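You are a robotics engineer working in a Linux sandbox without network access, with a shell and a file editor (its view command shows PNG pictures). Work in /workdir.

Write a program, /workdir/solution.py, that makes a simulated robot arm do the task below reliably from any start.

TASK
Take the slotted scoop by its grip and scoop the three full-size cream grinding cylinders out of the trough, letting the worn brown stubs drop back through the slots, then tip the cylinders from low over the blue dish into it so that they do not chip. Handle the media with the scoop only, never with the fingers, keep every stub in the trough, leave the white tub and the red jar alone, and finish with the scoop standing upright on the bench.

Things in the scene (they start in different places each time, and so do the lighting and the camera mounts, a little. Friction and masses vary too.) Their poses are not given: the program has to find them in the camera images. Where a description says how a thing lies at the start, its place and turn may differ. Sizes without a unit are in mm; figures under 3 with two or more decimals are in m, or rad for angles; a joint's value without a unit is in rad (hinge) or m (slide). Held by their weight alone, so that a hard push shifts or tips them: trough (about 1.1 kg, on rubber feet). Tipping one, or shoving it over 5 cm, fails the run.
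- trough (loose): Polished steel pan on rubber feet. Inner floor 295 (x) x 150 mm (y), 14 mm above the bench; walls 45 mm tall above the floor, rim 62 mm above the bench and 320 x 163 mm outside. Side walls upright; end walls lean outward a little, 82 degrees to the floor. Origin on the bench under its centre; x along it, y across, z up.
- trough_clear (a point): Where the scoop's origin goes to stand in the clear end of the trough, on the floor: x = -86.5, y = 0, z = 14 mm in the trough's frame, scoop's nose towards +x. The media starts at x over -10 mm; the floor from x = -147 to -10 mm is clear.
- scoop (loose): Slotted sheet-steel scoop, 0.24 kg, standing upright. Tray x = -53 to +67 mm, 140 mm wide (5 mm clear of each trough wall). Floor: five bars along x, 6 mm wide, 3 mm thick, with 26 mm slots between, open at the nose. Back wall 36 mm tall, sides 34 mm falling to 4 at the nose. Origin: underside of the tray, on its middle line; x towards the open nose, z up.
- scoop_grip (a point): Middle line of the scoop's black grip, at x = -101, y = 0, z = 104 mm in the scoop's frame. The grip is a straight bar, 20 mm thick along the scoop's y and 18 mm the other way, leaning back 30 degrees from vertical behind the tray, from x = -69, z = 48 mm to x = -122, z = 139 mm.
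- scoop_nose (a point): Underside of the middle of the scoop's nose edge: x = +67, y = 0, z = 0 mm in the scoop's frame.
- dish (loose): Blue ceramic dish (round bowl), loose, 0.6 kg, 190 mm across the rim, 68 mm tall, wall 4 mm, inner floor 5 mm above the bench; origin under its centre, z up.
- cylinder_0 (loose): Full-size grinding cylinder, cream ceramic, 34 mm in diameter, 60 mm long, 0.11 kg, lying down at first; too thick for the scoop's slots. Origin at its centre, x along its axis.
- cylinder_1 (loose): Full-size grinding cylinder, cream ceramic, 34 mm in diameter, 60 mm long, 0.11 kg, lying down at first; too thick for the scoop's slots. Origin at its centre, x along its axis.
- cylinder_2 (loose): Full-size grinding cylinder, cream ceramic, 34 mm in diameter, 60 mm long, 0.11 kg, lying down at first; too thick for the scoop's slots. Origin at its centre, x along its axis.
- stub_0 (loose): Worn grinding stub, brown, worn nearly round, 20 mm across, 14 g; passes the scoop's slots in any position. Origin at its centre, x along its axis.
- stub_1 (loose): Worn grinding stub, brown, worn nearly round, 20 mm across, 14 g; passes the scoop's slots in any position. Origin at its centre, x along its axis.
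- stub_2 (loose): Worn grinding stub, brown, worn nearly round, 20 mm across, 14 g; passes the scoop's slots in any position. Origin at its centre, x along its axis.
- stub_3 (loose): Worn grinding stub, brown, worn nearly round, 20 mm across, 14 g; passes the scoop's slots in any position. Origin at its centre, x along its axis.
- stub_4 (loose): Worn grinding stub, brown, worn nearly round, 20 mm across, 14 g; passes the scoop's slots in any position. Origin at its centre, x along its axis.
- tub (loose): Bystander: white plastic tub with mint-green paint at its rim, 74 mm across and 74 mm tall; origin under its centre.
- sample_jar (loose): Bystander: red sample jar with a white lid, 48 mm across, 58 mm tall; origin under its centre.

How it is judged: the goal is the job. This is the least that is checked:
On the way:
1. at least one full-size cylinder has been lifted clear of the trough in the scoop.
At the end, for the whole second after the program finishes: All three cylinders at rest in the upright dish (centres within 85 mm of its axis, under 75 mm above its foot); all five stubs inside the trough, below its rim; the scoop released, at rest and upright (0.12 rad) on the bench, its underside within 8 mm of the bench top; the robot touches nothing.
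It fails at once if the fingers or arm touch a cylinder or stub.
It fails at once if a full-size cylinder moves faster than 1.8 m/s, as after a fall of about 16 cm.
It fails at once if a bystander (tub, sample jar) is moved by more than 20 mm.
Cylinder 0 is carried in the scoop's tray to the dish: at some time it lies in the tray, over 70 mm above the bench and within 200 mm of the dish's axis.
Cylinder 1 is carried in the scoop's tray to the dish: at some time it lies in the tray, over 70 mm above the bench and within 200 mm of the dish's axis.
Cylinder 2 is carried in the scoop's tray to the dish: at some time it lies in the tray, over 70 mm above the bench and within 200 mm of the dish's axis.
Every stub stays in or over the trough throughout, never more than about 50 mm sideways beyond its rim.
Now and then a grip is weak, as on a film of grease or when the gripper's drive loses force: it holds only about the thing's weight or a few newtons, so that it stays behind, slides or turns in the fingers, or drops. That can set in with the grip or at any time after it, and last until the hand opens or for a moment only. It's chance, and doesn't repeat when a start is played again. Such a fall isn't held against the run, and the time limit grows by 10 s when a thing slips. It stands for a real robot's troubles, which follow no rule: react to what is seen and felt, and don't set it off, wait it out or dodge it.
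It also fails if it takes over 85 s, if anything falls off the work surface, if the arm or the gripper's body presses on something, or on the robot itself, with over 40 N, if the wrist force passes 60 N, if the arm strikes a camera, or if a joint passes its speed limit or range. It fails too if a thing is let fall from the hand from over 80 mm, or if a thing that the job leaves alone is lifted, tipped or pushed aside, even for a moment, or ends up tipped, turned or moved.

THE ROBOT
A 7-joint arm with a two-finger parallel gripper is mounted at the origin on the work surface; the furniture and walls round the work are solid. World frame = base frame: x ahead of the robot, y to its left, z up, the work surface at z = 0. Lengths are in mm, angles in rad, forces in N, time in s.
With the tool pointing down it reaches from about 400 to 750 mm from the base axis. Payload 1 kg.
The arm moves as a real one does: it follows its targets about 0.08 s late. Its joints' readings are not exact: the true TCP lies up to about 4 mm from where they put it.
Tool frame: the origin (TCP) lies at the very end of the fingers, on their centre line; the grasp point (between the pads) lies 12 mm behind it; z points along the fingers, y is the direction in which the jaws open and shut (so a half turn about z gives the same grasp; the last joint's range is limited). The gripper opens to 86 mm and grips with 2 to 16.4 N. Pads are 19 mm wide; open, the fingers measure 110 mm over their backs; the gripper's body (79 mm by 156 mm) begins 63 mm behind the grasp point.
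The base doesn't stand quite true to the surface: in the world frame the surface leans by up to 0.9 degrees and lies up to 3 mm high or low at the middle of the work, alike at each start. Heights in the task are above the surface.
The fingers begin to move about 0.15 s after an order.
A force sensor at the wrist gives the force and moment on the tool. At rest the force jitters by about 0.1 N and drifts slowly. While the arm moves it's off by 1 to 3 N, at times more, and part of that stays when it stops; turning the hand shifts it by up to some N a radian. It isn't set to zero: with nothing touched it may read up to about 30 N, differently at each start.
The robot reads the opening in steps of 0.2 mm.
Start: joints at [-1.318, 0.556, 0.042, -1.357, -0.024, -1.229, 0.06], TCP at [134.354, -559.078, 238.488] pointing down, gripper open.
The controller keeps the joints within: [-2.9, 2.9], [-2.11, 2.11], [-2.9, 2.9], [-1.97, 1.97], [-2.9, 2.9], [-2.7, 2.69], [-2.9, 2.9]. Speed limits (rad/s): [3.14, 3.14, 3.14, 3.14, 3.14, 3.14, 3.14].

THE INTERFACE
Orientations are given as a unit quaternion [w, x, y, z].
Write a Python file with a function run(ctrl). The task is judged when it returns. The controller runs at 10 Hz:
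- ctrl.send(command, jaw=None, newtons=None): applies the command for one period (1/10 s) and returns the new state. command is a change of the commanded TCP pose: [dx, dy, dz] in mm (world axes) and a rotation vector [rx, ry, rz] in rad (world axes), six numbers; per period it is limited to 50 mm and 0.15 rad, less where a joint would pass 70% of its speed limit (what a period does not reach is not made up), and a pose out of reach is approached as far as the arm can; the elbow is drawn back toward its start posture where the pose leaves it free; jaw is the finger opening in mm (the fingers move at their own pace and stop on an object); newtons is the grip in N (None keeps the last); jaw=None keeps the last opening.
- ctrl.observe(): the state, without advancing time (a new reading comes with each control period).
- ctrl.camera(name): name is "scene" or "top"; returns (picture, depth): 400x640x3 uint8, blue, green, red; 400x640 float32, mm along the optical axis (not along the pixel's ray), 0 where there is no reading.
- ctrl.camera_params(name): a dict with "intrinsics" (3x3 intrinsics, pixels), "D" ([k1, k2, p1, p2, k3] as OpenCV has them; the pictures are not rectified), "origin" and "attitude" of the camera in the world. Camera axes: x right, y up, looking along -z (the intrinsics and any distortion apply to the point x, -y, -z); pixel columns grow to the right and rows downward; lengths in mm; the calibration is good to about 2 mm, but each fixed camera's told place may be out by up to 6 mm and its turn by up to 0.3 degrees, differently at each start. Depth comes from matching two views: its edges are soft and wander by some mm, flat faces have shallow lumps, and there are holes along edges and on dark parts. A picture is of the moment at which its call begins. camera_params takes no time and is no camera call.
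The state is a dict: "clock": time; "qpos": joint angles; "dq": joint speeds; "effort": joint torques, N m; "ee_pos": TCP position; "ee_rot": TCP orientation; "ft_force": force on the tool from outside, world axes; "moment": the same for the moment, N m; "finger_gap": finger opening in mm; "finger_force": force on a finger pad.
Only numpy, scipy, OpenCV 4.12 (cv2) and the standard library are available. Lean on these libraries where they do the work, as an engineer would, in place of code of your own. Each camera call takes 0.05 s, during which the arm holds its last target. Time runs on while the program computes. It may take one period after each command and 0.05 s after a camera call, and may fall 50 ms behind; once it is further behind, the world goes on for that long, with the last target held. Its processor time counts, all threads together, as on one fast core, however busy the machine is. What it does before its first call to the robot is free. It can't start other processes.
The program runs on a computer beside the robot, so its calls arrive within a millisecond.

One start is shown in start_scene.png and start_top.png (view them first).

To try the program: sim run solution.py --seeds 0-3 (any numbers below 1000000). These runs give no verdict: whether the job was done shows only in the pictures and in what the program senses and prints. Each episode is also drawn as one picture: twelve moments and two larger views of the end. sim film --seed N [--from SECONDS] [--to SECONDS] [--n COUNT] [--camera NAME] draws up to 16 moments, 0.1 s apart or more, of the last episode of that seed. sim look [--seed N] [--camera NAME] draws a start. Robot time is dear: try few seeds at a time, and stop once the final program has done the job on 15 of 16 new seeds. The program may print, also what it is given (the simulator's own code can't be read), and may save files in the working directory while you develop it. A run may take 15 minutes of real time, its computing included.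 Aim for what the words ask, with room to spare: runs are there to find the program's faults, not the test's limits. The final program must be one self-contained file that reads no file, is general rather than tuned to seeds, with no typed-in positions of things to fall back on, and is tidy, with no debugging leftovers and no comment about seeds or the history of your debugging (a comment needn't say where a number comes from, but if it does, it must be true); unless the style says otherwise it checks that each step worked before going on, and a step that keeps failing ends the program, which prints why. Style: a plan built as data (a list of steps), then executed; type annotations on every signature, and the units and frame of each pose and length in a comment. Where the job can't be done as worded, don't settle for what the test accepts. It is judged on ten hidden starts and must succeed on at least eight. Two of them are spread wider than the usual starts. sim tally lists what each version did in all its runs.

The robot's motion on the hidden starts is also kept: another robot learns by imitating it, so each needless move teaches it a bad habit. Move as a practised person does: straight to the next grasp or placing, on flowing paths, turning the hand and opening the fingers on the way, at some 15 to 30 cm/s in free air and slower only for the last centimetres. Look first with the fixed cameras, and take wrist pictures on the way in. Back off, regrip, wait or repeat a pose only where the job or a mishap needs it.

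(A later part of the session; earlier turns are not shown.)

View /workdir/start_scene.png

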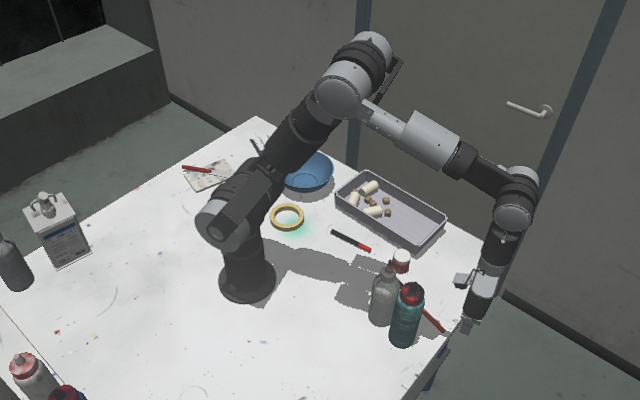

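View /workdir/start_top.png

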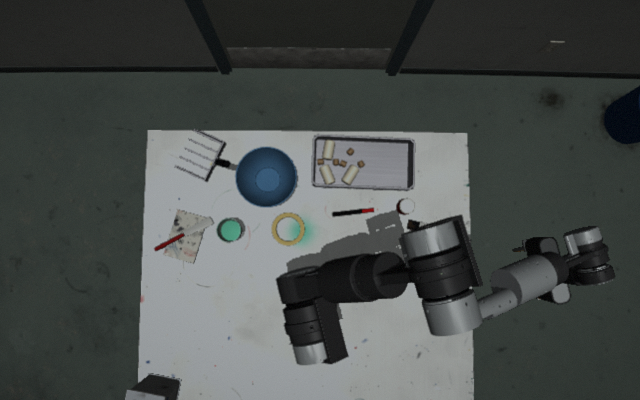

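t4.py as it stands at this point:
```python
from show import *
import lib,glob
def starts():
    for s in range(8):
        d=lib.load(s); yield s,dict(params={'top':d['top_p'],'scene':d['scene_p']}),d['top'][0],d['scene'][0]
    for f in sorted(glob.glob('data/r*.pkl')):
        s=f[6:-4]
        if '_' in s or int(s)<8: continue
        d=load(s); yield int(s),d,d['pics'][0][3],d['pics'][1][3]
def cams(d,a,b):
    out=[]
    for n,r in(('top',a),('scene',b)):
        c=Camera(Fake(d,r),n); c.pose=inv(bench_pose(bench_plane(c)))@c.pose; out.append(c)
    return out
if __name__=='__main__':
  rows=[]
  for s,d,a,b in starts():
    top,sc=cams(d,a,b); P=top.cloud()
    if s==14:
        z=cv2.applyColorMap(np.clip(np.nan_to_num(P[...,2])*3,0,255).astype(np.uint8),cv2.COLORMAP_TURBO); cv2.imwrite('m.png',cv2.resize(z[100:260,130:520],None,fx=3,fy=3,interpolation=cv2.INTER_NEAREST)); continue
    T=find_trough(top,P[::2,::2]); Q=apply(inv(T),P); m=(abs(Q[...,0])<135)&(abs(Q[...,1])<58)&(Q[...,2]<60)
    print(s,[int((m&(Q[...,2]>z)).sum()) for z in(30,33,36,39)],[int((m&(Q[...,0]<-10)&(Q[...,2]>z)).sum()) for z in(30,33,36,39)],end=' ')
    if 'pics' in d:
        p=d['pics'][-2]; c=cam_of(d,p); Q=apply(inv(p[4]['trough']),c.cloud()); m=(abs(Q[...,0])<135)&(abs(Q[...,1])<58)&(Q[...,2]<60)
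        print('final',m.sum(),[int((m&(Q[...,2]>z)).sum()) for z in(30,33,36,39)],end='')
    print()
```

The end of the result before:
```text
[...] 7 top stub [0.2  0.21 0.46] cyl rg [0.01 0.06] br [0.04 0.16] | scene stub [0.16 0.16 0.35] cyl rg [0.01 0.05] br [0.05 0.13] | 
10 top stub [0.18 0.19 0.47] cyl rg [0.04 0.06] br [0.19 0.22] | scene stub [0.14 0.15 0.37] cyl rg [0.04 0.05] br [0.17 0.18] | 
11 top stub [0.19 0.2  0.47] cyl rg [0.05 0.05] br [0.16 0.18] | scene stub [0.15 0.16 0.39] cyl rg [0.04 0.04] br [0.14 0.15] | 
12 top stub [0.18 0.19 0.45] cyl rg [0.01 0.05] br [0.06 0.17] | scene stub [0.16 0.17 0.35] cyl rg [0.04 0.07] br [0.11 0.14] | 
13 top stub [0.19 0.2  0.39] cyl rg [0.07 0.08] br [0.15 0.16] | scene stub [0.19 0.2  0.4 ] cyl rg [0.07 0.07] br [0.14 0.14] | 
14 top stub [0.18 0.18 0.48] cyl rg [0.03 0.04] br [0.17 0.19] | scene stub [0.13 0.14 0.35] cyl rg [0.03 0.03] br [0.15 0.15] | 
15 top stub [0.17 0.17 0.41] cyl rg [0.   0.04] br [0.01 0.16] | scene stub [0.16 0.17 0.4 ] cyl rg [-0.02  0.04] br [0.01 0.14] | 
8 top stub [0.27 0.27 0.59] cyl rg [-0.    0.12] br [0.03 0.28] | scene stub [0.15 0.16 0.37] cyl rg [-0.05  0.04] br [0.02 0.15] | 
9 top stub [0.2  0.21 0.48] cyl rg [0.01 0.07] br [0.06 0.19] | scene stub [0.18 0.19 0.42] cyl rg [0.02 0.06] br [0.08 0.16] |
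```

```bash
cd /workdir; cp solution.py v1.py; cat > solution.py <<'E'
"""Scoop the full-size grinding cylinders out of the trough and tip them into the dish.

The jaws close on the front and back of the scoop's grip, with the fingers along it, so that
the overhanging load bears against the pads' faces and does not hang on their friction.

Units: mm, rad, s, N, N m. A Pose is a 4 x 4 rigid transform with its translation in mm.
Frames:
  bench   the robot's world frame levelled on the bench top (z = 0); used unless one is named
  trough  on the bench under its centre, x towards the media
  scoop   on the underside of the tray, x towards the nose; a positive pitch is nose down
  nose    the scoop frame moved to the middle of the nose edge
  dish    on the bench under its centre, x along the scoop's heading while it tips
  tool    at the TCP, z along the fingers, y along the jaws' travel
"""
from __future__ import annotations

import itertools
from collections import Counter, deque
from dataclasses import dataclass
from typing import Any, Callable, Sequence

import cv2
import numpy as np
from numpy.linalg import inv, norm
from scipy import ndimage, optimize
from scipy.spatial import cKDTree
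from scipy.spatial.transform import Rotation, Slerp

Array = np.ndarray
Pose = np.ndarray


class Failed(Exception):
    """A step did not work; the plan is taken up again from what is still to do."""


class Slipped(Failed):
    """The scoop is no longer where the hand believes it to be."""


# ---------------------------------------------------------------------------- geometry

def rigid(rot: Rotation, pos: Any) -> Pose:
    """Pose, or stack of poses, from a rotation and a position (mm)."""
    matrix = rot.as_matrix()
    T = np.zeros(matrix.shape[:-2] + (4, 4))
    T[..., :3, :3], T[..., :3, 3], T[..., 3, 3] = matrix, pos, 1
    return T


def pose(pos: Any = (0, 0, 0), yaw: float = 0.0, pitch: float = 0.0, roll: float = 0.0) -> Pose:
    """Pose from a position (mm) and turns (rad) about z, then y, then x."""
    return rigid(Rotation.from_euler("ZYX", [yaw, pitch, roll]), pos)


def raised(T: Pose, dz: float) -> Pose:
    """T moved up by dz (mm)."""
    return pose((0, 0, dz)) @ T


def apply(T: Pose, points: Any) -> Array:
    """Points (mm) given in T's frame, expressed in its parent frame."""
    return np.asarray(points, float) @ T[:3, :3].T + T[:3, 3]


def heading(T: Pose) -> float:
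    """Yaw (rad) of T, taken from its y axis so that it holds at any pitch."""
    return float(np.arctan2(-T[0, 1], T[1, 1]))


def twist(a: Pose, b: Pose) -> Array:
    """Shift (mm) and rotation vector (rad) from a to b, in their parent's axes."""
    return np.r_[b[:3, 3] - a[:3, 3], Rotation.from_matrix(b[:3, :3] @ a[:3, :3].T).as_rotvec()]


def grid(*axes: Sequence[float]) -> Array:
    """Every combination of the values along the axes, one to a row."""
    return np.array(list(itertools.product(*axes)), float)


@dataclass(frozen=True)
class Box:
    """Axis-aligned volume (mm) in the frame named where it is defined."""
    x: tuple[float, float]
    y: tuple[float, float]
    z: tuple[float, float]

    def holds(self, points: Array) -> Array:
        low, high = np.transpose([self.x, self.y, self.z])
        return np.all((points > low) & (points < high), axis=-1)


@dataclass(frozen=True)
class Part:
    """A flat face or a line of a thing, as the cameras see it."""
    corners: Array  # mm, the thing's own frame
    radius: float   # mm by which its outline is grown
    weight: float   # positive if darker than its surroundings, negative if brighter


# ---------------------------------------------------------------------------- the things

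# Scoop frame, mm; GRIP_DOWN is the unit vector down the grip.
NOSE = pose((67, 0, 0))
GRIP_TOP, GRIP_FOOT = np.array([-122.0, 0, 139]), np.array([-69.0, 0, 48])
GRIP_MIDDLE = (GRIP_TOP + GRIP_FOOT) / 2
GRIP_DOWN = np.array([0.5, 0, -np.sqrt(0.75)])
UNDERSIDE = np.vstack([np.linspace((67, 0, 0), (-53, 0, 0), 25),
                       np.linspace((-77, 0, 43), (-130, 0, 134), 10)])
FOOTPRINT = np.vstack([grid(np.linspace(-53, 67, 9), np.linspace(-70, 70, 11), [0]),
                       grid(np.linspace(-110, -65, 4), [0], [0])])
SCOOP_BULK = Box((-150, 85), (-88, 88), (-20, 200))
TRAY_CYLINDERS = Box((-38, 67), (-54, 54), (20, 48))
TRAY_LOAD = Box((-42, 70), (-58, 58), (-8, 60))
TRAY_STUBS = Box((-55, 70), (-70, 70), (-22, 55))
SCOOP_PARTS = [
    Part(np.array([GRIP_TOP + 3 * GRIP_DOWN, GRIP_FOOT]), 9.5, 3.0),
    Part(np.array([(-51.5, y, z) for y, z in ((-70, 1), (70, 1), (70, 35), (-70, 35))]), 1.5, 1.0),
    *[Part(np.array([(x, y, z) for x, z in ((-53, 1), (-53, 33), (66, 3), (66, 1))]), 1.5, 1.0)
      for y in (-68.5, 68.5)],
    *[Part(np.array([(-50, y, 1.5), (67, y, 1.5)]), 3.0, 1.0) for y in (-32, 0, 32)],
]

# Trough frame, mm.
FLOOR_Z, RIM_Z, END_X = 14.0, 62.0, 147.5
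ENTRY_X = -18.0  # where the nose goes down, short of the media
TROUGH_INSIDE = Box((-150, 150), (-75, 75), (0, RIM_Z))
TROUGH_CYLINDERS = Box((-137, 137), (-60, 60), (36, 58))
RIM_PARTS = [
    *[Part(np.array([(-140, y, 60), (140, y, 60)]), 2.6, -1.0) for y in (-78.3, 78.3)],
    *[Part(np.array([(x, -64, 60), (x, 64, 60)]), 2.6, -1.0) for x in (-157, 157)],
]

# Dish frame, mm.
DISH_RIM_Z, DISH_RIM_RADIUS = 67.0, 92.0
DISH_INSIDE = Box((-52, 52), (-52, 52), (15, 70))

CYLINDER_PIXELS = 35  # fewest depth pixels taken for a cylinder


# ---------------------------------------------------------------------------- cameras

class Camera:
    """A fixed camera and its latest picture, rectified. pose: z forward, y down."""

    def __init__(self, ctrl: Any, name: str) -> None:
        params = ctrl.camera_params(name)
        self.ctrl, self.name = ctrl, name
        self.K = np.asarray(params["intrinsics"], float)
        self.maps = cv2.initUndistortRectifyMap(self.K, np.asarray(params["D"], float), None,
                                                self.K, (640, 400), cv2.CV_32FC1)
        told = rigid(Rotation.from_quat(params["attitude"], scalar_first=True), params["origin"])
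        self.pose = told @ np.diag([1.0, -1.0, -1.0, 1.0])
        self.look()

    def look(self) -> None:
        picture, depth = self.ctrl.camera(self.name)
        self.bgr = cv2.remap(picture, *self.maps, cv2.INTER_CUBIC)
        self.depth = cv2.remap(np.where(depth > 0, depth, np.float32("nan")), *self.maps,
                               cv2.INTER_NEAREST, borderValue=np.nan)
        grey = cv2.cvtColor(self.bgr, cv2.COLOR_BGR2GRAY).astype(np.float32)
        self.grey = cv2.GaussianBlur(grey, (0, 0), 0.6)

    def project(self, points: Array) -> Array:
        """Pixels (column, row) of points (mm)."""
        seen = (points - self.pose[:3, 3]) @ (self.pose[:3, :3] @ self.K.T)
        return seen[..., :2] / seen[..., 2:]

    def rays(self, pixels: Any) -> Array:
        """Directions of pixels, scaled to unit depth."""
        M = self.pose[:3, :3] @ inv(self.K)
        return np.asarray(pixels, float) @ M[:, :2].T + M[:, 2]

    def at_height(self, pixels: Any, z: Any) -> Array:
        """Points (mm) where the pixels' rays are z (mm) above the bench."""
        rays = self.rays(pixels)
        return self.pose[:3, 3] + rays * (z - self.pose[2, 3]) / rays[..., 2:]

    def cloud(self, window: tuple[slice, slice] = np.s_[0:400, 0:640]) -> Array:
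        """Measured point (mm) of each pixel in the window, NaN where there is none."""
        rows, columns = np.mgrid[window]
        rays = self.rays(np.stack([columns, rows], -1))
        return self.pose[:3, 3] + rays * self.depth[window][..., None]

    def around(self, T: Pose, box: Box) -> tuple[tuple[slice, slice], Array]:
        """The picture window that covers a box in T's frame, and its points (mm) in that frame."""
        corners = self.project(apply(T, grid(box.x, box.y, box.z)))
        left, top = np.clip(corners.min(0), 0, (638, 398)).astype(int)
        right, bottom = np.clip(corners.max(0), 0, (638, 398)).astype(int) + 2
        window = np.s_[top:bottom, left:right]
        return window, apply(inv(T), self.cloud(window))

    def points_in(self, T: Pose, box: Box) -> Array:
        """Measured points (mm, T's frame) inside a box in T's frame."""
        _, points = self.around(T, box)
        return points[box.holds(points)]

    def brown(self, window: tuple[slice, slice]) -> Array:
        """Mask of the stubs' colour, balanced on the window's darker half, which is steel."""
        b, g, r = np.log(cv2.GaussianBlur(self.bgr[window].astype(np.float32), (0, 0), 0.6) + 8).T
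        warmth, grey = (2 * r - g - b).T, self.grey[window]
        return warmth - np.median(warmth[grey <= np.median(grey)]) > 0.38

    def contrast(self, poses: Array, parts: Sequence[Part], reach: float) -> Array:
        """For each pose, how well (-1 to 1) the picture steps in brightness over the parts'
        outlines, sampled reach (pixels) to either side of them."""
        score, total = np.zeros(len(poses)), np.zeros(len(poses))
        for part in parts:
            corners = part.corners @ poses[:, :3, :3].transpose(0, 2, 1) + poses[:, None, :3, 3]
            pixels = self.project(corners)
            edges = np.roll(pixels, -1, axis=1) - pixels
            lengths = norm(edges, axis=2) + 1e-6
            normals = edges[..., ::-1] * (1, -1) / lengths[..., None]
            normals[np.sum(pixels * normals * lengths[..., None], axis=(1, 2)) < -1e-3] *= -1
            scale = self.K[0, 0] / ((corners - self.pose[:3, 3]) @ self.pose[:3, 2])
            count = int(np.ptp(part.corners, axis=0).max() / 8)
            along = (np.arange(count)[:, None] + 0.5) / count
            outline = (pixels + normals * part.radius * scale[..., None])[:, :, None] \
                + along * edges[:, :, None]
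            outer, inner = (
                cv2.remap(self.grey, (outline + side * normals[:, :, None]).astype(np.float32)
                          .reshape(len(poses), -1, 2), None, cv2.INTER_LINEAR)
                for side in (reach, -reach))
            steps = np.tanh(4 * (outer - inner) / (outer + inner + 20)).reshape(*lengths.shape, -1)
            score += part.weight * np.sum(steps.mean(2) * lengths, axis=1)
            total += abs(part.weight) * lengths.sum(1)
        return score / total


# ---------------------------------------------------------------------------- finding things

WORK_MIDDLE = 450.0  # mm ahead of the base: where the bench's height is referred to
PLANAR_STEPS = grid(*[np.linspace(-1, 1, 5)] * 3)


def bench_plane(cam: Camera) -> Array:
    """Slopes along x and y, and height (mm) at WORK_MIDDLE, of the bench in the world frame."""
    points = cam.cloud(np.s_[0:400:4, 0:640:4]).reshape(-1, 3) - (WORK_MIDDLE, 0, 0)
    points = points[(np.abs(points[:, 2]) < 20) & (norm(points, axis=1) < 800)]
    for _ in range(5):
        terms = np.c_[points[:, :2], np.ones(len(points))]
        plane = np.linalg.lstsq(terms, points[:, 2], rcond=None)[0]
        miss = points[:, 2] - terms @ plane
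        points = points[np.abs(miss) < max(2 * miss.std(), 4)]
    return plane


def bench_pose(plane: Array) -> Pose:
    """The bench frame in the world frame, for a result of bench_plane."""
    return pose((WORK_MIDDLE, 0, plane[2]), pitch=-plane[0], roll=plane[1]) @ pose((-WORK_MIDDLE, 0, 0))


def fit_upright(cam: Camera, T: Pose, parts: Sequence[Part], shift: float,
                turn: float) -> tuple[Pose, float]:
    """Best pose, and its contrast, within about shift (mm) and turn (rad) of T on its plane."""
    for shrink in 0.55 ** np.arange(6):
        steps = PLANAR_STEPS * (shift, shift, turn) * shrink
        poses = rigid(Rotation.from_euler("z", heading(T) + steps[:, 2:]), T[:3, 3] + steps * (1, 1, 0))
        scores = cam.contrast(poses, parts, max(0.8, shift * shrink / 6))
        T = poses[scores.argmax()]
    return T, float(scores.max())


def fit_trough(cam: Camera, trough: Pose) -> tuple[Pose, float]:
    """Fit the bright rim, and the dark inner walls that face the camera, near a guessed pose."""
    eye = apply(inv(trough), cam.pose[:3, 3])  # mm, trough frame
    parts = list(RIM_PARTS)
    for s in (-1, 1):
        if s * eye[1] < -100:
            side = [(x, s * 75, z) for x, z in ((-135, 14), (135, 14), (135, 58), (-135, 58))]
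            parts.append(Part(np.array(side), 0.0, 0.5))
        if s * eye[0] < 100:
            end = [(s * x, y, z) for x, y, z in ((147.5, -62, 14), (147.5, 62, 14),
                                                 (153.8, 62, 58), (153.8, -62, 58))]
            parts.append(Part(np.array(end), 0.0, 0.5))
    guesses = trough @ rigid(Rotation.identity(121), grid(*[np.linspace(-15, 15, 11)] * 2, [0]))
    return fit_upright(cam, guesses[cam.contrast(guesses, parts, 1.0).argmax()], parts, 5, 0.04)


def find_trough(cam: Camera, cloud: Array) -> Pose:
    """The trough: a low plateau of its size in the depth, its +x end the one with the stubs."""
    cell = 6.0  # mm
    xs, ys = np.arange(0, 780, cell), np.arange(-720, 720, cell)
    plan = np.stack([*np.meshgrid(xs, ys), np.full((len(ys), len(xs)), 45.0)], -1)
    z = cv2.remap(cloud[..., 2].astype(np.float32), cam.project(plan).astype(np.float32), None,
                  cv2.INTER_NEAREST)
    plateau = np.where(z < 75, np.clip((z - 7) / 7, -1, 1), -0.3).astype(np.float32)
    matches = []
    for degrees in range(0, 180, 3):
        template = np.zeros((71, 71), np.float32)
        for margin, value in ((40, -1), (0, 1)):
            size = (np.array([316, 160]) + margin) / cell - 1
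            corners = cv2.boxPoints(((35, 35), size, degrees))
            cv2.fillConvexPoly(template, (corners * 16).astype(np.int32), value, shift=4)
        _, match, _, (i, j) = cv2.minMaxLoc(cv2.matchTemplate(plateau, template, cv2.TM_CCORR))
        matches.append((match, xs[i + 35], ys[j + 35], np.radians(degrees)))
    fits = [fit_trough(cam, pose((x, y, 0), yaw)) for _, x, y, yaw in sorted(matches)[-2:]]
    trough, score = fits[np.argmax([score for _, score in fits])]
    window, points = cam.around(trough, TROUGH_INSIDE)
    stubs = points[cam.brown(window) & TROUGH_INSIDE.holds(points)]
    if score < 0.18 or not len(stubs):
        raise Failed("the trough with its media is not in sight")
    return trough if np.median(stubs[:, 0]) > 0 else trough @ pose(yaw=np.pi)


def blue_mask(bgr: Array) -> Array:
    hsv = cv2.cvtColor(cv2.GaussianBlur(bgr, (0, 0), 0.7), cv2.COLOR_BGR2HSV)
    return cv2.inRange(hsv, (95, 70, 15), (120, 255, 255))


def find_dish(cam: Camera) -> Array:
    """Foot (mm) of the dish: the blue outline that best fits its rim."""
    def off_rim(centre: Array, outline: Array) -> Array:
        return norm(outline - centre, axis=1) - DISH_RIM_RADIUS

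    dish, support = None, 60  # pixels on the rim
    for contour in cv2.findContours(blue_mask(cam.bgr), cv2.RETR_EXTERNAL, cv2.CHAIN_APPROX_NONE)[0]:
        if len(contour) > support:
            outline = cam.at_height(contour[:, 0], DISH_RIM_Z)[:, :2]
            fit = optimize.least_squares(off_rim, outline.mean(0), loss="cauchy", f_scale=3,
                                         args=(outline,))
            on_rim = np.sum(np.abs(fit.fun) < 5)
            if on_rim > support:
                dish, support = np.r_[fit.x, 0], on_rim
    if dish is None:
        raise Failed("the dish is not in sight")
    return dish


def black_mask(cam: Camera, cloud: Array) -> Array:
    """Pixels as dark as the scoop's grip that lie neither flat on the bench nor up on the arm."""
    z = cloud[..., 2]
    black = (cam.grey < 0.25 * np.median(cam.grey[np.abs(z) < 8])) & ~(z < 15) & ~(z > 220)
    return ndimage.binary_opening(ndimage.binary_closing(black), np.ones((3, 3)))


def find_scoop(cam: Camera, cloud: Array) -> Pose:
    """The scoop standing on the bench: every heading is tried round each grip-sized black spot."""
    labels, _ = ndimage.label(black_mask(cam, cloud))
    yaws = Rotation.from_euler("z", np.arange(0, 2 * np.pi, 0.1)[:, None])
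    guesses = [np.empty((0, 4, 4))]
    for label, window in enumerate(ndimage.find_objects(labels), 1):
        spot = np.argwhere(labels[window] == label) + (window[0].start, window[1].start)
        if 25 < len(spot) < 500:
            middle = cam.at_height(spot.mean(0)[::-1], GRIP_MIDDLE[2])
            guesses.append(rigid(yaws, middle) @ pose(-GRIP_MIDDLE))
    guesses = np.concatenate(guesses)
    if len(guesses):
        best = guesses[np.argsort(cam.contrast(guesses, SCOOP_PARTS, 1.5))[-4:]]
        fits = [fit_upright(cam, T, SCOOP_PARTS, 9, 0.1) for T in best]
        scoop, score = fits[np.argmax([score for _, score in fits])]
        if score > 0.2:
            return scoop
    raise Failed("no upright scoop is in sight")


def find_fallen_scoop(cams: Sequence[Camera], last: Pose) -> Pose:
    """The scoop somewhere near its last known pose, upright or leaning on something."""
    rng = np.random.default_rng(0)

    def poses_of(rows: Array) -> Array:
        """Rows of the grip's middle (mm) and yaw, pitch and roll (rad), as scoop poses."""
        return rigid(Rotation.from_euler("ZYX", rows[:, 3:]), rows[:, :3]) @ pose(-GRIP_MIDDLE)

    def scores_of(rows: Array, reach: float) -> Array:
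        return np.mean([cam.contrast(poses_of(rows), SCOOP_PARTS, reach) for cam in cams], axis=0)

    def search(heights: Array, tilts: Array, spread: Array) -> tuple[Array, float]:
        """Draw poses with the grip on a black pixel, then climb from the best of them."""
        middles = cams[0].at_height(rng.choice(black, len(heights)), heights[:, None])
        rows = np.c_[middles, rng.normal(heading(last), 0.25, len(heights)), tilts]
        rows = rows[np.argsort(scores_of(rows, 1.8))[-10:]]
        for shrink in 0.75 ** np.arange(9):
            tries = rows[:, None] + rng.normal(size=(len(rows), 70, 6)) * spread * shrink
            tries[:, 0] = rows
            scores = scores_of(tries.reshape(-1, 6), max(0.8, 1.6 * shrink)).reshape(len(rows), -1)
            rows = tries[np.arange(len(rows)), scores.argmax(1)]
        return rows[scores.max(1).argmax()], float(scores.max())

    black = np.argwhere(black_mask(cams[0], cams[0].cloud()))[:, ::-1]
    black = black[norm(cams[0].at_height(black, 110) - apply(last, GRIP_MIDDLE), axis=1) < 220]
    if not len(black):
        raise Failed("the scoop's grip is not in sight")
    upright, upright_score = search(GRIP_MIDDLE[2] + rng.choice([0, FLOOR_Z], 3000),
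                                    np.zeros((3000, 2)), np.array([5, 5, 0, 0.06, 0, 0]))
    leaning, leaning_score = search(rng.uniform(60, 200, 9000),
                                    rng.normal((0.15, 0), (0.4, 0.15), (9000, 2)),
                                    np.array([5, 5, 6, 0.07, 0.08, 0.07]))
    if max(upright_score, leaning_score) < 0.17:
        raise Failed("the scoop is not in sight")
    return poses_of(np.array([leaning if leaning_score > upright_score + 0.03 else upright]))[0]


def carries_stub(cam: Camera, scoop: Pose) -> bool:
    """Whether a brown spot lies at the height of the raised tray, not on the floor below it."""
    window, points = cam.around(scoop, TRAY_STUBS)
    labels, count = ndimage.label(cam.brown(window))
    spots = [points[(labels == k) & np.isfinite(points[..., 2])] for k in range(1, count + 1)]
    return any(len(spot) >= 10 and TRAY_STUBS.holds(np.median(spot, axis=0)) for spot in spots)


class BenchMap:
    """Where on the bench the scoop can stand, from the first look."""

    def __init__(self, cam: Camera, cloud: Array, scoop: Pose) -> None:
        z = cloud[..., 2]
        things = cloud[(z > 25) & (z < 200)]
        self.things = cKDTree(things[~SCOOP_BULK.holds(apply(inv(scoop), things)), :2])
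        self.bench = cKDTree(cloud[::2, ::2][np.abs(z[::2, ::2]) < 20, :2])

    def is_free(self, scoop: Pose) -> bool:
        feet = apply(scoop, grid((-45, 45), (-45, 45), [0]))[:, :2]
        room = self.things.query(apply(scoop, FOOTPRINT)[:, :2])[0].min()  # mm
        return room > 16 and self.bench.query(feet)[0].max() < 8


# ---------------------------------------------------------------------------- the arm

SHOULDER = np.array([0.0, 0, 282])     # mm, bench frame
WRIST = np.array([0.0, 0, -309])       # mm, tool frame
SENSOR = np.array([0.0, 0, -150])      # mm, tool frame: about where the moments are taken
NEAR_REACH, FAR_REACH = 464.0, 785.0   # mm from shoulder to wrist, inside the elbow's range
SMOOTHING = np.array([1, 2, 3, 2, 1]) / 9
TOOL = np.eye(4)
JAW_OPEN, JAW_EASED = 46.0, 32.0       # mm
GRIP_FORCE = 16.4                      # N


def reachable(tcp: Pose) -> bool:
    return NEAR_REACH <= norm(apply(tcp, WRIST) - SHOULDER) <= FAR_REACH


def into_reach(tcp: Pose) -> Pose:
    """The TCP pose, moved to or from the base as far as the elbow needs."""
    wrist = apply(tcp, WRIST) - SHOULDER
    limits = np.sqrt(np.maximum(np.square([NEAR_REACH - 2, FAR_REACH + 8]) - wrist[2] ** 2, 0))
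    radius = norm(wrist[:2])
    return pose([*(wrist[:2] * (np.clip(radius, *limits) / radius - 1)), 0]) @ tcp


@dataclass(frozen=True)
class Leg:
    """A straight piece of a path."""
    to: Pose                # bench frame
    speed: float            # mm/s
    turn_rate: float = 0.9  # rad/s


class Arm:
    """Follows paths with their corners rounded, and watches the grip and the wrist force."""

    def __init__(self, ctrl: Any, bench: Pose) -> None:
        self.ctrl, self.bench = ctrl, bench
        self.state = ctrl.observe()
        self.target = self.tcp
        self.goals = deque([self.target] * len(SMOOTHING), len(SMOOTHING))
        self.trim = np.zeros(6)  # mm and rad: works off the steady following error
        self.usual_force = self.wrench[0]
        self.jaw = JAW_OPEN
        self.holding = False

    @property
    def tcp(self) -> Pose:
        rot = Rotation.from_quat(self.state["ee_rot"], scalar_first=True)
        return inv(self.bench) @ rigid(rot, self.state["ee_pos"])

    @property
    def wrench(self) -> Array:
        """Force (N) and moment (N m) on the tool, one to a row; the sensor's zero is arbitrary."""
        return np.array([self.state["ft_force"], self.state["moment"]])

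    def grip_is_firm(self) -> bool:
        return 15 < self.state["finger_gap"] < 24 and self.state["finger_force"] > 0.5 * GRIP_FORCE

    def jaws_are_clear(self) -> bool:
        return self.state["finger_gap"] > self.jaw - 10

    def tick(self, goal: Pose) -> None:
        """One control period towards a TCP goal."""
        self.goals.append(goal)
        goals = np.array(self.goals)
        target = rigid(Rotation.from_matrix(goals[:, :3, :3]).mean(SMOOTHING),
                       SMOOTHING @ goals[:, :3, 3])
        step = twist(self.target, target)
        command = (step + self.trim).reshape(2, 3) @ self.bench[:3, :3].T
        self.state = self.ctrl.send(command.ravel(), self.jaw, GRIP_FORCE)
        self.target = target
        gain = 0.18 if norm(step[:3]) < 9 else 0.08
        self.trim = gain * (twist(self.tcp, target) - 0.66 * step)  # the arm lags by 0.66 steps
        surprise = self.wrench[0] - self.usual_force
        self.usual_force = self.usual_force + 0.15 * surprise
        if self.holding and not self.grip_is_firm():
            self.halt()
            raise Slipped("the grip gave way")
        if norm(surprise) > 16:
            self.halt()
            self.usual_force = self.wrench[0]
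            raise Slipped("the hand or the scoop struck something")

    def halt(self) -> None:
        self.goals.extend([self.tcp] * len(SMOOTHING))
        self.trim[:] = 0

    def move(self, frame: Pose, legs: Sequence[Leg], until: Callable[[], bool] | None = None,
             settle: bool = False) -> bool:
        """Lead a frame (given in the tool frame) along the legs; True if `until` stopped it.
        Unless told to settle, it returns still moving, so that the next move flows on from it."""
        poses = np.array([self.goals[-1] @ frame] + [leg.to for leg in legs])
        times = [0.0]
        for start, leg in zip(poses, legs):
            shift, turn = norm(twist(start, leg.to).reshape(2, 3), axis=1)
            times.append(times[-1] + max(shift / leg.speed, turn / leg.turn_rate, 0.01))
        moments = np.linspace(0, times[-1], max(1, round(times[-1] * 10)) + 1)[1:]
        if settle:
            moments = np.r_[moments, [times[-1]] * (len(SMOOTHING) - 1)]
        path = rigid(Slerp(times, Rotation.from_matrix(poses[:, :3, :3]))(moments),
                     np.transpose([np.interp(moments, times, axis) for axis in poses[:, :3, 3].T]))
        for tcp in path @ inv(frame):
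            self.tick(into_reach(tcp))
            if until is not None and until():
                self.halt()
                return True
        return False

    def wait(self, periods: int, until: Callable[[], bool] | None = None) -> bool:
        """Keep the goal; True if `until` ended the wait."""
        for _ in range(periods):
            self.tick(self.goals[-1])
            if until is not None and until():
                return True
        return False

    def swing(self, tcp: Pose, speed: float) -> list[Leg]:
        """Legs on an arc round the base to a TCP pose, turning the hand on the way."""
        ends = np.array([self.goals[-1], tcp])
        x, y, z = ends[:, :3, 3].T
        share = np.linspace(0, 1, 7)[1:]
        radius, angle, z = (np.interp(share, (0, 1), v) for v in (np.hypot(x, y), np.arctan2(y, x), z))
        turns = Slerp((0, 1), Rotation.from_matrix(ends[:, :3, :3]))(share)
        return [Leg(T, speed) for T in rigid(turns, np.c_[radius * np.cos(angle), radius * np.sin(angle), z])]


def grip_pose(lean: float) -> Pose:
    """The TCP in the scoop frame: fingers 66 mm down the grip, jaws on its front and back,
    and the wrist leant to the scoop's right by lean (rad) about the jaws' line of travel."""
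    right = np.array([0.0, -1, 0])
    axes = Rotation.from_matrix(np.c_[right, np.cross(GRIP_DOWN, right), GRIP_DOWN])
    return rigid(axes, GRIP_TOP + 38 * GRIP_DOWN) @ pose(pitch=-lean) @ pose((0, 0, 28))


def least_lean(scoop: Pose) -> float:
    """The smallest lean (rad) at which the arm reaches the grip of a scoop at this pose."""
    for lean in sorted(np.radians(np.arange(-45, 46)), key=abs):
        if reachable(scoop @ grip_pose(lean)):
            return float(lean)
    raise Failed("the scoop's grip is out of reach")


# ---------------------------------------------------------------------------- the job

MAX_LEAN = 0.25        # rad: leant further, a loaded scoop may turn in the fingers
CARRY_Z = 98.0         # mm: height of the empty scoop's nose over the bench, clear of all on it
LOADED_Z = 130.0       # mm: the same with a load, the heel then hanging lower than the nose
LOADED_PITCH = -0.3    # rad: nose up, so that the load stays in


class Job:
    """What is known of the scene, and the steps that act on it."""

    def __init__(self, ctrl: Any) -> None:
        self.cams = self.top, self.side = Camera(ctrl, "top"), Camera(ctrl, "scene")
        planes = [bench_plane(cam) for cam in self.cams]
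        for cam, plane in zip(self.cams, planes):
            cam.pose = inv(bench_pose(plane)) @ cam.pose
        self.arm = Arm(ctrl, bench_pose(np.mean(planes, axis=0) * (1, 1, 0)))
        self.trough = self.home = self.scoop = np.eye(4)  # scoop: where it was last seen or left
        self.dish = np.zeros(3)                           # mm
        self.map: BenchMap | None = None
        self.lean = 0.0           # rad, see grip_pose
        self.entry_x = ENTRY_X    # mm, trough frame
        self.lane_y = 0.0         # mm, trough frame: the line the nose is led along
        self.floor_z = FLOOR_Z    # mm, trough frame: the floor as the nose felt it
        self.wall_x = END_X       # mm, trough frame: the end wall as the nose felt it
        self.lost = self.in_trough = self.loaded = self.sifted = self.parked = False
        self.cylinders_left = True

    # ---- where things are

    @property
    def nose(self) -> Pose:
        """The nose frame in the tool frame."""
        return inv(grip_pose(self.lean)) @ NOSE

    @property
    def held_scoop(self) -> Pose:
        return self.arm.tcp @ inv(grip_pose(self.lean))

    @property
    def nose_in_trough(self) -> Array:
        """Position (mm) of the held scoop's nose in the trough frame."""
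        return (inv(self.trough) @ self.arm.tcp @ self.nose)[:3, 3]

    def in_lane(self, x: float, z: float, pitch: float, roll: float = 0.0) -> Pose:
        """Nose pose at x and z (mm, trough frame), heading along the trough."""
        return self.trough @ pose((x, self.lane_y, z), pitch=pitch, roll=roll)

    def pitch_needed(self, x: float, z: float, least: float) -> float:
        """Least nose-down pitch (rad), with the nose at x and z (mm, trough frame), at which the
        scoop clears the trough's near end and the arm reaches."""
        for pitch in np.arange(least, 1.0, 0.02):
            under = apply(pose((x, 0, z), pitch=pitch) @ inv(NOSE), UNDERSIDE)
            fouls = np.any((under[:, 0] < -END_X + 3) & (under[:, 2] < RIM_Z + 8))
            if not fouls and reachable(self.in_lane(x, z, pitch) @ inv(self.nose)):
                break
        return float(pitch)

    def standing_place(self, near: Pose, suits: Callable[[Pose], bool]) -> Pose | None:
        """The free scoop pose on the bench that is closest to `near` and suits the caller."""
        offsets = grid(*[np.linspace(-45, 45, 7)] * 2, np.linspace(-0.2, 0.9, 12))  # mm, mm, rad
        places = rigid(Rotation.from_euler("z", heading(near) + offsets[:, 2:]),
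                       (near[:3, 3] + offsets) * (1, 1, 0))
        for place in places[np.argsort(norm(offsets * (1, 1, 70), axis=1))]:
            if suits(place) and self.map.is_free(place):
                return place
        return None

    def look(self) -> None:
        for cam in self.cams:
            cam.look()

    # ---- movements that several steps share

    def close_jaws(self) -> None:
        arm = self.arm
        for _ in range(2):
            arm.jaw = 0.0
            if arm.wait(8, arm.grip_is_firm):
                arm.holding = True
                arm.wait(1)
                return
            self.open_jaws(JAW_EASED)
        raise Slipped("the jaws did not close firmly on the grip")

    def open_jaws(self, gap: float) -> None:
        """Let go, opening to gap (mm)."""
        self.arm.holding, self.arm.jaw = False, gap
        self.arm.wait(1)
        self.arm.wait(8, self.arm.jaws_are_clear)

    def stand(self, place: Pose) -> None:
        """Lower the held scoop, from just above a place, until the whole tray bears on it."""
        arm, rest = self.arm, self.arm.wrench[0, 2]

        def bears() -> bool:
            height = self.held_scoop[2, 3] - place[2, 3]  # mm
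            return arm.wrench[0, 2] - rest > (2.5 if height < 5 else 8)

        if not arm.move(self.nose, [Leg(raised(place @ NOSE, -10), 28)], bears, settle=True):
            raise Slipped("the scoop did not meet the bench")
        self.scoop = place

    def withdraw(self) -> None:
        """Draw the open fingers off the grip."""
        self.arm.move(TOOL, [Leg(self.arm.goals[-1] @ pose((0, 0, -105)), 200)], settle=True)

    def rise(self, z: float, pitch: float) -> list[Leg]:
        """Legs that lift the nose straight up to z (mm) and bring the tray to a pitch (rad)."""
        nose = self.arm.goals[-1] @ self.nose
        x, y, now = nose[:3, 3]
        if now > z - 15:
            return []
        return [Leg(raised(nose, 12), 90), Leg(pose((x, y, z), heading(nose), pitch), 190, 0.6)]

    # ---- the steps

    def survey(self) -> None:
        """Find everything from above; the two cameras' errors are averaged on the trough."""
        trough = find_trough(self.top, self.top.cloud())
        second, score = fit_trough(self.side, trough)
        half = (second[:3, 3] - trough[:3, 3]) / 2 if score > 0.2 else np.zeros(3)  # mm
        self.top.pose, self.side.pose = pose(half) @ self.top.pose, pose(-half) @ self.side.pose
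        self.trough = pose(half) @ trough
        self.dish = find_dish(self.top)
        cloud = self.top.cloud()
        self.home = self.scoop = find_scoop(self.top, cloud)
        self.map = BenchMap(self.top, cloud, self.home)

    def recover(self) -> None:
        """After a slip: let the scoop down, let go of it, and find how it has come to lie."""
        arm = self.arm
        if arm.holding:
            arm.holding = False
            arm.wait(3)
            if arm.grip_is_firm() and self.loaded and not self.in_trough:
                arm.holding, self.lost = True, False
                return
            if arm.grip_is_firm() and not self.in_trough:
                place = self.home @ NOSE
                arm.move(self.nose, self.rise(CARRY_Z + 30, 0.0) + [Leg(raised(place, CARRY_Z + 30), 200),
                                                                    Leg(raised(place, 60), 120)], settle=True)
            if arm.state["finger_gap"] > 10:
                self.let_down()
            self.scoop = self.held_scoop
            self.open_jaws(60)
            self.withdraw()
        else:
            arm.jaw = 60.0
            x, y, _ = self.scoop[:3, 3]
            behind = pose((x, y, 120), heading(self.scoop)) @ pose((-130, 0, 0)) @ grip_pose(0.0)
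            arm.move(TOOL, [Leg(arm.goals[-1] @ pose((0, 0, -60)), 150), Leg(behind, 200)], settle=True)
        self.look()
        self.scoop = find_fallen_scoop(self.cams, self.scoop)
        within = inv(self.trough) @ self.scoop @ NOSE
        self.in_trough = bool(TROUGH_INSIDE.holds(within[:3, 3] - (12, 0, 0)) and within[2, 3] < 30
                              and abs(heading(within)) < 0.15)
        self.loaded = any(len(cam.points_in(self.scoop, TRAY_CYLINDERS)) > CYLINDER_PIXELS
                          for cam in self.cams)
        self.floor_z, self.lane_y = FLOOR_Z, 0.0
        self.lost = self.sifted = self.parked = False

    def let_down(self) -> None:
        """Lower a scoop that hangs in the fingers until something bears it."""
        arm, rest = self.arm, self.arm.wrench[0, 2]

        def borne() -> bool:
            return arm.wrench[0, 2] - rest > 4 or arm.state["finger_gap"] < 10

        drop = self.held_scoop[2, 3] - (FLOOR_Z if self.in_trough else 0)  # mm
        if drop > 5:
            arm.move(TOOL, [Leg(raised(arm.goals[-1], -drop), 50)], borne, settle=True)

    def grasp(self) -> None:
        """Swing to the scoop and come down its grip with the jaws astride it."""
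        arm = self.arm
        self.lean = least_lean(self.scoop)
        tcp = self.scoop @ grip_pose(self.lean)
        arm.jaw = JAW_OPEN
        arm.move(TOOL, arm.swing(tcp @ pose((0, 0, -110)), 270))
        rest = arm.wrench[0]

        def blocked() -> bool:
            return (arm.wrench[0] - rest) @ tcp[:3, 2] < -9

        if arm.move(TOOL, [Leg(tcp @ pose((0, 0, -30)), 150), Leg(tcp, 90)], blocked, settle=True):
            raise Slipped("a finger landed on the scoop")
        self.close_jaws()

    def grip_is_awkward(self) -> bool:
        """Whether the hand leans too far to carry a load, or to reach the trough with it."""
        lifted = self.in_lane(END_X, FLOOR_Z + 45, LOADED_PITCH) @ inv(self.nose)
        on_bench = self.scoop[2, 3] < 2 and self.scoop[2, 2] > 0.999
        return (self.must_enter() and on_bench and norm(twist(self.scoop, self.held_scoop)[:3]) < 10
                and (self.lean > MAX_LEAN or (self.lean > 0.1 and not reachable(lifted))))

    def straighten(self) -> None:
        """Turn the scoop on the bench to where the arm can hold it straight, and shift the grip."""
        arm, straight = self.arm, grip_pose(0.06)

        def suits(place: Pose) -> bool:
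            return reachable(place @ straight)

        place = self.standing_place(self.scoop, suits)
        if place is None:
            return
        arm.move(self.nose, [Leg(raised(self.scoop @ NOSE, 10), 70), Leg(raised(place @ NOSE, 10), 150, 0.7),
                             Leg(raised(place @ NOSE, 6), 28)])
        self.stand(place)
        self.home = place
        self.open_jaws(JAW_EASED)
        self.lean = least_lean(place)
        arm.move(pose((0, 0, -28)), [Leg(place @ grip_pose(self.lean) @ pose((0, 0, -28)), 50)], settle=True)
        self.close_jaws()

    def enter(self) -> None:
        """Carry the scoop over the trough and lower its nose until it touches the floor."""
        arm, x = self.arm, self.entry_x
        pitch = max(self.pitch_needed(x, z, 0.16) for z in (FLOOR_Z, RIM_Z, CARRY_Z))
        if norm(self.nose_in_trough[:2] - (x, 0)) > 25:
            arm.move(self.nose, self.rise(CARRY_Z, 0.0) + [Leg(self.in_lane(x + 20, CARRY_Z, pitch), 260)])
        arm.move(self.nose, [Leg(self.in_lane(x, RIM_Z + 14, pitch), 90), Leg(self.in_lane(x, RIM_Z + 2, pitch), 45)])
        rest = arm.wrench[1]
        # The moment shows a touch more cleanly than the force; its lever is from sensor to nose.
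        lever = (self.in_lane(x, 0, pitch)[:3, 3]
                 - apply(self.in_lane(x, 0, pitch) @ inv(self.nose), SENSOR)) @ self.trough[:3, :3] / 1000  # m
        force_rest = arm.wrench[0, 2]

        def touches() -> bool:
            pitching = (arm.wrench[1] - rest) @ self.trough[:3, 1]
            return pitching < -max(1.1 * lever[0], 0.16) or arm.wrench[0, 2] - force_rest > 4.5

        descent = [Leg(self.in_lane(x, RIM_Z - 10, pitch), 45), Leg(self.in_lane(x + 2, FLOOR_Z + 8, pitch), 65),
                   Leg(self.in_lane(x + 2, FLOOR_Z - 12, pitch), 20)]
        if not arm.move(self.nose, descent, touches, settle=True):
            raise Slipped("the nose did not meet the trough's floor")
        z = self.nose_in_trough[2]
        if z < FLOOR_Z + 9:
            self.floor_z, self.in_trough = z + 1, True
            return
        # The moments tell which side has caught on the rim, if either has.
        mx, my, mz = (arm.wrench[1] - rest) @ self.trough[:3, :3]
        up, across = -my / lever[0], mz / lever[0]  # N
        away = 0.07 * across - (mx - lever[1] * up + lever[2] * across)  # N m
        arm.move(self.nose, [Leg(self.in_lane(x, RIM_Z + 14, pitch), 90)])
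        if abs(away) < 0.02 * up or abs(self.lane_y) > 10:
            raise Slipped("the scoop landed short of the trough's floor")
        self.lane_y += 4.5 * np.sign(away)
        raise Failed("the scoop caught on the trough's rim")

    def sweep(self) -> None:
        """Push the nose along the floor to the end wall, which drives the media onto the tray."""
        arm, rest = self.arm, self.arm.wrench[0]
        track = deque([self.nose_in_trough[0]], 2)  # mm

        def stalled() -> bool:
            track.append(self.nose_in_trough[0])
            push = (rest - arm.wrench[0]) @ self.trough[:3, 0]  # N
            return push > 9 or (push > 4.5 and track[1] - track[0] < 1 and track[1] > start + 5)

        for _ in range(3):
            start = self.nose_in_trough[0]
            legs = [Leg(self.in_lane(x, self.floor_z, self.pitch_needed(x, self.floor_z, 0.12 - x / 2000)), 95, 0.5)
                    for x in np.arange(END_X - 22, start + 15, -30)[::-1]]
            legs.append(Leg(self.in_lane(END_X + 18, self.floor_z, 0.05), 30))
            if not arm.move(self.nose, legs, stalled, settle=True):
                raise Slipped("the nose did not meet the end wall")
            self.wall_x = self.nose_in_trough[0]
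            if self.wall_x > END_X - 11:
                return
            # Something is jammed ahead of the nose: ease off so that it can roll aside.
            x = self.wall_x - 14
            arm.move(self.nose, [Leg(self.in_lane(x, self.floor_z, self.pitch_needed(x, self.floor_z, 0.1)), 60)],
                     settle=True)

    def lift(self) -> None:
        """Rock the tray back on its heel, the nose following the wall, and raise it."""
        x, z = self.wall_x - 2, self.floor_z
        self.arm.move(self.nose, [Leg(self.in_lane(x, z + 4, 0.0), 40, 0.4),
                                  Leg(self.in_lane(x + 4, z + 45, LOADED_PITCH), 75, 0.5),
                                  Leg(self.in_lane(x, LOADED_Z, LOADED_PITCH), 140)])
        self.in_trough, self.loaded, self.sifted = False, True, False

    def sift(self) -> None:
        """Check over the trough that the tray holds a load and no stub; rock out any stub."""
        arm = self.arm
        x, y, _ = self.nose_in_trough
        if x > END_X + 30 or abs(y) > 50:
            self.sifted = True
            return
        arm.move(self.nose, [Leg(self.in_lane(min(x, END_X), LOADED_Z, LOADED_PITCH), 140)])
        for rocks in range(3):
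            if rocks:
                sway = [Leg(self.in_lane(END_X - back, LOADED_Z, pitch, roll), 150, 0.9)
                        for back, pitch, roll in ((25, -0.2, 0.16), (5, -0.2, -0.16)) * 2]
                arm.move(self.nose, sway + [Leg(self.in_lane(END_X - 5, LOADED_Z, LOADED_PITCH), 80)])
            arm.wait(2)
            self.look()
            scoop = self.held_scoop
            if not any(len(cam.points_in(scoop, TRAY_LOAD)) > CYLINDER_PIXELS for cam in self.cams):
                self.loaded = False
                raise Failed("the tray came up empty")
            if not any(carries_stub(cam, scoop) for cam in self.cams):
                self.sifted = True
                return
        arm.move(self.nose, [Leg(self.in_lane(70, RIM_Z + 18, 0.0), 100, 0.5), Leg(self.in_lane(50, 40, 0.3), 60, 0.5),
                             Leg(self.in_lane(15, 45, 0.85), 60, 0.6), Leg(self.in_lane(0, CARRY_Z, 0.85), 100)],
                 settle=True)
        self.loaded = False
        self.count_trough()
        raise Failed("a stub would not drop, so the load was tipped back")

    def tip(self) -> None:
        """Carry the load to the dish, and tip it in with the nose down inside the rim."""
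        arm = self.arm
        for turn in np.arange(0, 1.2, 0.04):
            dish = pose(self.dish, heading(self.trough) + turn)
            legs = [Leg(dish @ pose((-25, 0, LOADED_Z - 4), pitch=LOADED_PITCH), 220, 0.5),
                    Leg(dish @ pose((-8, 0, 84), pitch=0.0), 110, 0.6),
                    Leg(dish @ pose((-2, 0, 64), pitch=0.3), 60, 0.4),
                    Leg(dish @ pose((-12, 0, 56), pitch=0.85), 60, 0.6)]
            if all(reachable(leg.to @ inv(self.nose)) for leg in legs):
                break
        arm.move(self.nose, self.rise(LOADED_Z, LOADED_PITCH) + legs)
        arm.wait(2)
        self.count_trough()
        arm.move(self.nose, [Leg(dish @ pose((-25, 0, CARRY_Z), pitch=0.8), 130)])
        self.loaded = False
        if self.cylinders_left:
            raise Failed("a cylinder is still in the trough")

    def count_trough(self) -> None:
        """See from above whether cylinders are left, and if so where the nose must go down."""
        self.top.look()
        left = self.top.points_in(self.trough, TROUGH_CYLINDERS)
        self.cylinders_left = len(left) > CYLINDER_PIXELS
        if self.cylinders_left:
            self.entry_x = float(np.clip(np.percentile(left[:, 0], 3) - 22, -110, ENTRY_X))
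            trough, score = fit_trough(self.top, self.trough)
            if score > 0.25:
                self.trough = trough

    def park(self) -> None:
        """Stand the scoop on the bench where it came from, and let go."""
        grip = grip_pose(self.lean)

        def suits(place: Pose) -> bool:
            return reachable(place @ grip)

        place = self.home if suits(self.home) else self.standing_place(self.home, suits)
        if place is None:
            raise Failed("there is no free place within reach for the scoop")
        nose = place @ NOSE
        self.arm.move(self.nose, self.rise(CARRY_Z, 0.0) + [Leg(raised(nose, CARRY_Z - 5), 250, 1.0),
                                                            Leg(raised(nose, 16), 150), Leg(raised(nose, 8), 28)])
        self.stand(place)
        self.open_jaws(JAW_OPEN)
        self.withdraw()
        self.parked = True

    def inspect(self) -> None:
        """Check that the scoop stands empty, and that the dish holds the load at rest."""
        self.look()
        if max(fit_upright(cam, self.scoop, SCOOP_PARTS, 12, 0.1)[1] for cam in self.cams) < 0.15:
            raise Slipped("the scoop is not standing where it was put")
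        if len(self.top.points_in(self.scoop, TRAY_CYLINDERS)) > CYLINDER_PIXELS:
            self.loaded, self.parked = True, False
            raise Failed("a cylinder is still in the tray")
        views = [cam.around(pose(self.dish), DISH_INSIDE) for cam in self.cams]
        loads = [DISH_INSIDE.holds(points) & (blue_mask(cam.bgr[window]) == 0)
                 for cam, (window, points) in zip(self.cams, views)]
        best = int(np.argmax([load.sum() for load in loads]))
        cam, window, load = self.cams[best], views[best][0], loads[best]
        if load.sum() < CYLINDER_PIXELS:
            raise Failed("no cylinder can be seen in the dish")
        for _ in range(15):
            before = cam.grey[window][load]
            self.arm.wait(3)
            cam.look()
            if np.sum(np.abs(cam.grey[window][load] - before) > 25) < 4:
                return
        raise Failed("the cylinders are still rolling")

    # ---- when each step is due

    def must_survey(self) -> bool:
        return self.map is None

    def must_recover(self) -> bool:
        return self.lost

    def must_grasp(self) -> bool:
        return not self.arm.holding and not self.parked

    def must_enter(self) -> bool:
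        return self.cylinders_left and not self.in_trough and not self.loaded

    def must_sweep(self) -> bool:
        return self.in_trough

    def must_sift(self) -> bool:
        return self.loaded and not self.sifted

    def must_tip(self) -> bool:
        return self.loaded

    def must_park(self) -> bool:
        return not self.parked

    def must_inspect(self) -> bool:
        return self.parked


# ---------------------------------------------------------------------------- the plan

@dataclass(frozen=True)
class Step:
    name: str
    due: Callable[[Job], bool]
    action: Callable[[Job], None]
    tries: int  # failures after which the program gives up


PLAN = [
    Step("survey the bench", Job.must_survey, Job.survey, 1),
    Step("recover the scoop", Job.must_recover, Job.recover, 3),
    Step("grasp the scoop", Job.must_grasp, Job.grasp, 4),
    Step("straighten the grip", Job.grip_is_awkward, Job.straighten, 3),
    Step("enter the trough", Job.must_enter, Job.enter, 6),
    Step("sweep to the end wall", Job.must_sweep, Job.sweep, 3),
    Step("lift the load", Job.must_sweep, Job.lift, 3),
    Step("sift out the stubs", Job.must_sift, Job.sift, 3),
    Step("tip into the dish", Job.must_tip, Job.tip, 4),
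    Step("park the scoop", Job.must_park, Job.park, 3),
    Step("inspect the result", Job.must_inspect, Job.inspect, 2),
]


def execute(plan: Sequence[Step], job: Job) -> None:
    """Run the steps that are due, going back to the top of the plan after each failure."""
    failures: Counter[str] = Counter()
    while True:
        for step in plan:
            try:
                if step.due(job):
                    step.action(job)
            except Failed as why:
                job.lost |= isinstance(why, Slipped)
                failures[step.name] += 1
                print(f"{job.arm.state['clock']:.1f} s, {step.name}: {why}")
                if failures[step.name] >= step.tries:
                    print(f"Giving up: could not {step.name}.")
                    return
                break
        else:
            print("Done: the load is in the dish and the scoop stands on the bench.")
            return


def run(ctrl: Any) -> None:
    execute(PLAN, Job(ctrl))
E
cat > t7.py <<'E'
from t4 import *
import time,v1
class F2:
    def __init__(s,d,a,b): s.d=d; s.p={'top':a,'scene':b}
    def camera_params(s,n): return s.d['params'][n]
    def camera(s,n): return s.p[n]
    def observe(s): return dict(ee_rot=[0,1,0,0],ee_pos=np.array([134,-559,238.]),ft_force=np.zeros(3),moment=np.zeros(3))
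f=lambda T:np.r_[T[:2,3],np.degrees(heading(T))]
for s,d,a,b in starts():
    t=time.process_time(); j=Job(F2(d,a,b)); j.survey(); t=time.process_time()-t
    c=v1.Camera(F2(d,a,b),'top'); c.pose=j.top.pose
    T1=v1.refine(c,j.trough,v1.trough_parts(c,j.trough),6,.03)[0]; S1=v1.refine(c,j.scoop,v1.SCOOP_PARTS,6,.05)[0]
    S2,sc=fit_upright(j.side,j.scoop,SCOOP_PARTS,9,.05)
    j.lean=least_lean(j.scoop)
    pl=j.standing_place(j.scoop,lambda p:reachable(p@grip_pose(.06)))
    print(s,f'{t:.2f}',f(j.trough),f(T1)-f(j.trough),'%.2f %.2f'%(fit_trough(j.top,j.trough)[1],fit_trough(j.side,j.trough)[1]),f(j.scoop),f(S1)-f(j.scoop),'%.2f'%fit_upright(j.top,j.scoop,SCOOP_PARTS,3,.01)[1],'side',(f(S2)-f(j.scoop)).round(1),round(sc,2),j.dish[:2].round(),'lean',round(j.lean,2),'p',round(j.pitch_needed(-18,98,.16),2),j.map.is_free(j.home),None if pl is None else (f(pl)-f(j.scoop)).round())
E
python3 -W ignore t7.py
```

```text
0 0.96 [ 449.31 -189.97   83.11] [ 0.    0.   -0.05] 0.33 0.46 [458.22 110.91 103.25] [-0.19  0.19 -0.09] 0.50 side [-2.5  2.1 -2.4] 0.38 [480. 443.] lean 0.0 p 0.16 True [0. 0. 0.]
1 0.86 [ 461.12 -273.11   95.81] [0. 0. 0.] 0.36 0.35 [453.8   69.5   84.76] [-0.19 -0.38 -0.18] 0.53 side [-0.3 -5.4  0.8] 0.53 [380. 292.] lean 0.0 p 0.16 True [0. 0. 0.]
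2 1.21 [ 450.89 -200.76   84.75] [ 0.    0.   -0.05] 0.39 0.52 [451.96  95.21  87.97] [ 0.    0.38 -0.27] 0.48 side [0.  3.8 0.2] 0.52 [440. 320.] lean 0.0 p 0.16 True [0. 0. 0.]
3 0.54 [ 476.73 -254.14   91.15] [ 0.   -0.19  0.11] 0.35 0.51 [467.47  68.78  70.23] [0.   0.38 0.  ] 0.47 side [-0.6 -9.  -0.5] 0.52 [430. 358.] lean 0.16 p 0.16 True [ 0.  0. 11.]
4 0.65 [ 402.72 -333.34   83.87] [0.   0.   0.05] 0.36 0.36 [468.05  92.56  71.41] [ 0.19  0.56 -0.27] 0.39 side [-5.  -0.6 -0.9] 0.44 [426. 344.] lean 0.17 p 0.16 True [ 0.  0. 11.]
5 0.69 [ 457.51 -279.2    87.12] [-0.19 -0.19 -0.05] 0.38 0.56 [432.46 340.48  64.  ] [ 0.19  0.56 -0.36] 0.34 side [-2.1  4.7 -1.9] 0.12 [485. 147.] lean 0.52 p 0.34 True [15.  0. 23.]
6 2.33 [ 468.92 -155.71   88.51] [0.   0.   0.05] 0.43 0.47 [480.23 358.7   81.14] [ 0.    0.75 -0.45] 0.36 side [2.7 7.7 2.3] 0.06 [450. 131.] lean 0.02 p 0.16 True [0. 0. 0.]
7 1.31 [ 446.84 -268.36   86.3 ] [0.   0.19 0.05] 0.31 0.51 [469.49  91.48 108.72] [-0.19  0.   -0.18] 0.50 side [-0.6 -2.8 -1.4] 0.4 [487. 326.] lean 0.0 p 0.16 True [0. 0. 0.]
10 1.11 [ 437.73 -247.68   85.05] [ 0.19 -0.19 -0.05] 0.25 0.35 [451.66 123.41 109.51] [ 0.19 -0.19 -0.09] 0.48 side [ 2.3 -2.8 -0.3] 0.37 [384. 292.] lean 0.0 p 0.16 True [0. 0. 0.]
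11 2.91 [ 451.04 -140.38   83.86] [0.19 0.19 0.11] 0.44 0.40 [424.5  371.04  69.56] [ 0.38  0.94 -0.27] 0.37 side [ 0.2  0.  -1.8] 0.21 [422. 153.] lean 0.42 p 0.16 True [15.  0. 17.]
12 0.76 [ 439.67 -216.29   85.37] [ 0.   -0.19  0.  ] 0.37 0.51 [472.09 109.55  68.27] [ 0.19  0.56 -0.54] 0.39 side [-1.3 -2.5 -1.6] 0.41 [475. 316.] lean 0.23 p 0.16 True [ 0.  0. 11.]
13 0.33 [ 462.91 -256.91   86.73] [-0.19  0.   -0.05] 0.34 0.48 [476.91 119.72  61.47] [ 0.19  0.56 -0.18] 0.36 side [ 0.  -1.9 -0.8] 0.46 [403. 459.] lean 0.33 p 0.16 True [ 0.  0. 17.]
14 1.41 [ 457.09 -341.6    95.2 ] [0. 0. 0.] 0.44 0.32 [458.67 358.94 102.53] [0.   0.38 0.  ] 0.50 side [1.1 9.  4.5] 0.03 [442.  76.] lean 0.0 p 0.24 True [0. 0. 0.]
15 1.49 [ 440.6  -269.96   83.73] [-0.19  0.19  0.  ] 0.37 0.56 [457.42 328.33  81.65] [ 0.    1.31 -0.45] 0.36 side [ 13.5 -13.2  -2.8] 0.05 [468. 119.] lean 0.12 p 0.16 True [0. 0. 6.]
8 1.49 [ 445.33 -306.62   93.76] [0.   0.   0.05] 0.30 0.48 [475.99 339.08  82.96] [ 0.    0.56 -0.45] 0.40 side [3.9 0.  3.6] 0.06 [467.  29.] lean 0.02 p 0.16 True [0. 0. 0.]
9 0.89 [ 464.67 -187.45   93.29] [ 0.    0.   -0.11] 0.43 0.48 [465.56 373.68 113.99] [-0.75  0.75 -0.72] 0.47 side [-8.9  7.2 -3. ] 0.13 [446. 139.] lean 0.0 p 0.16 True [0. 0. 0.]
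```

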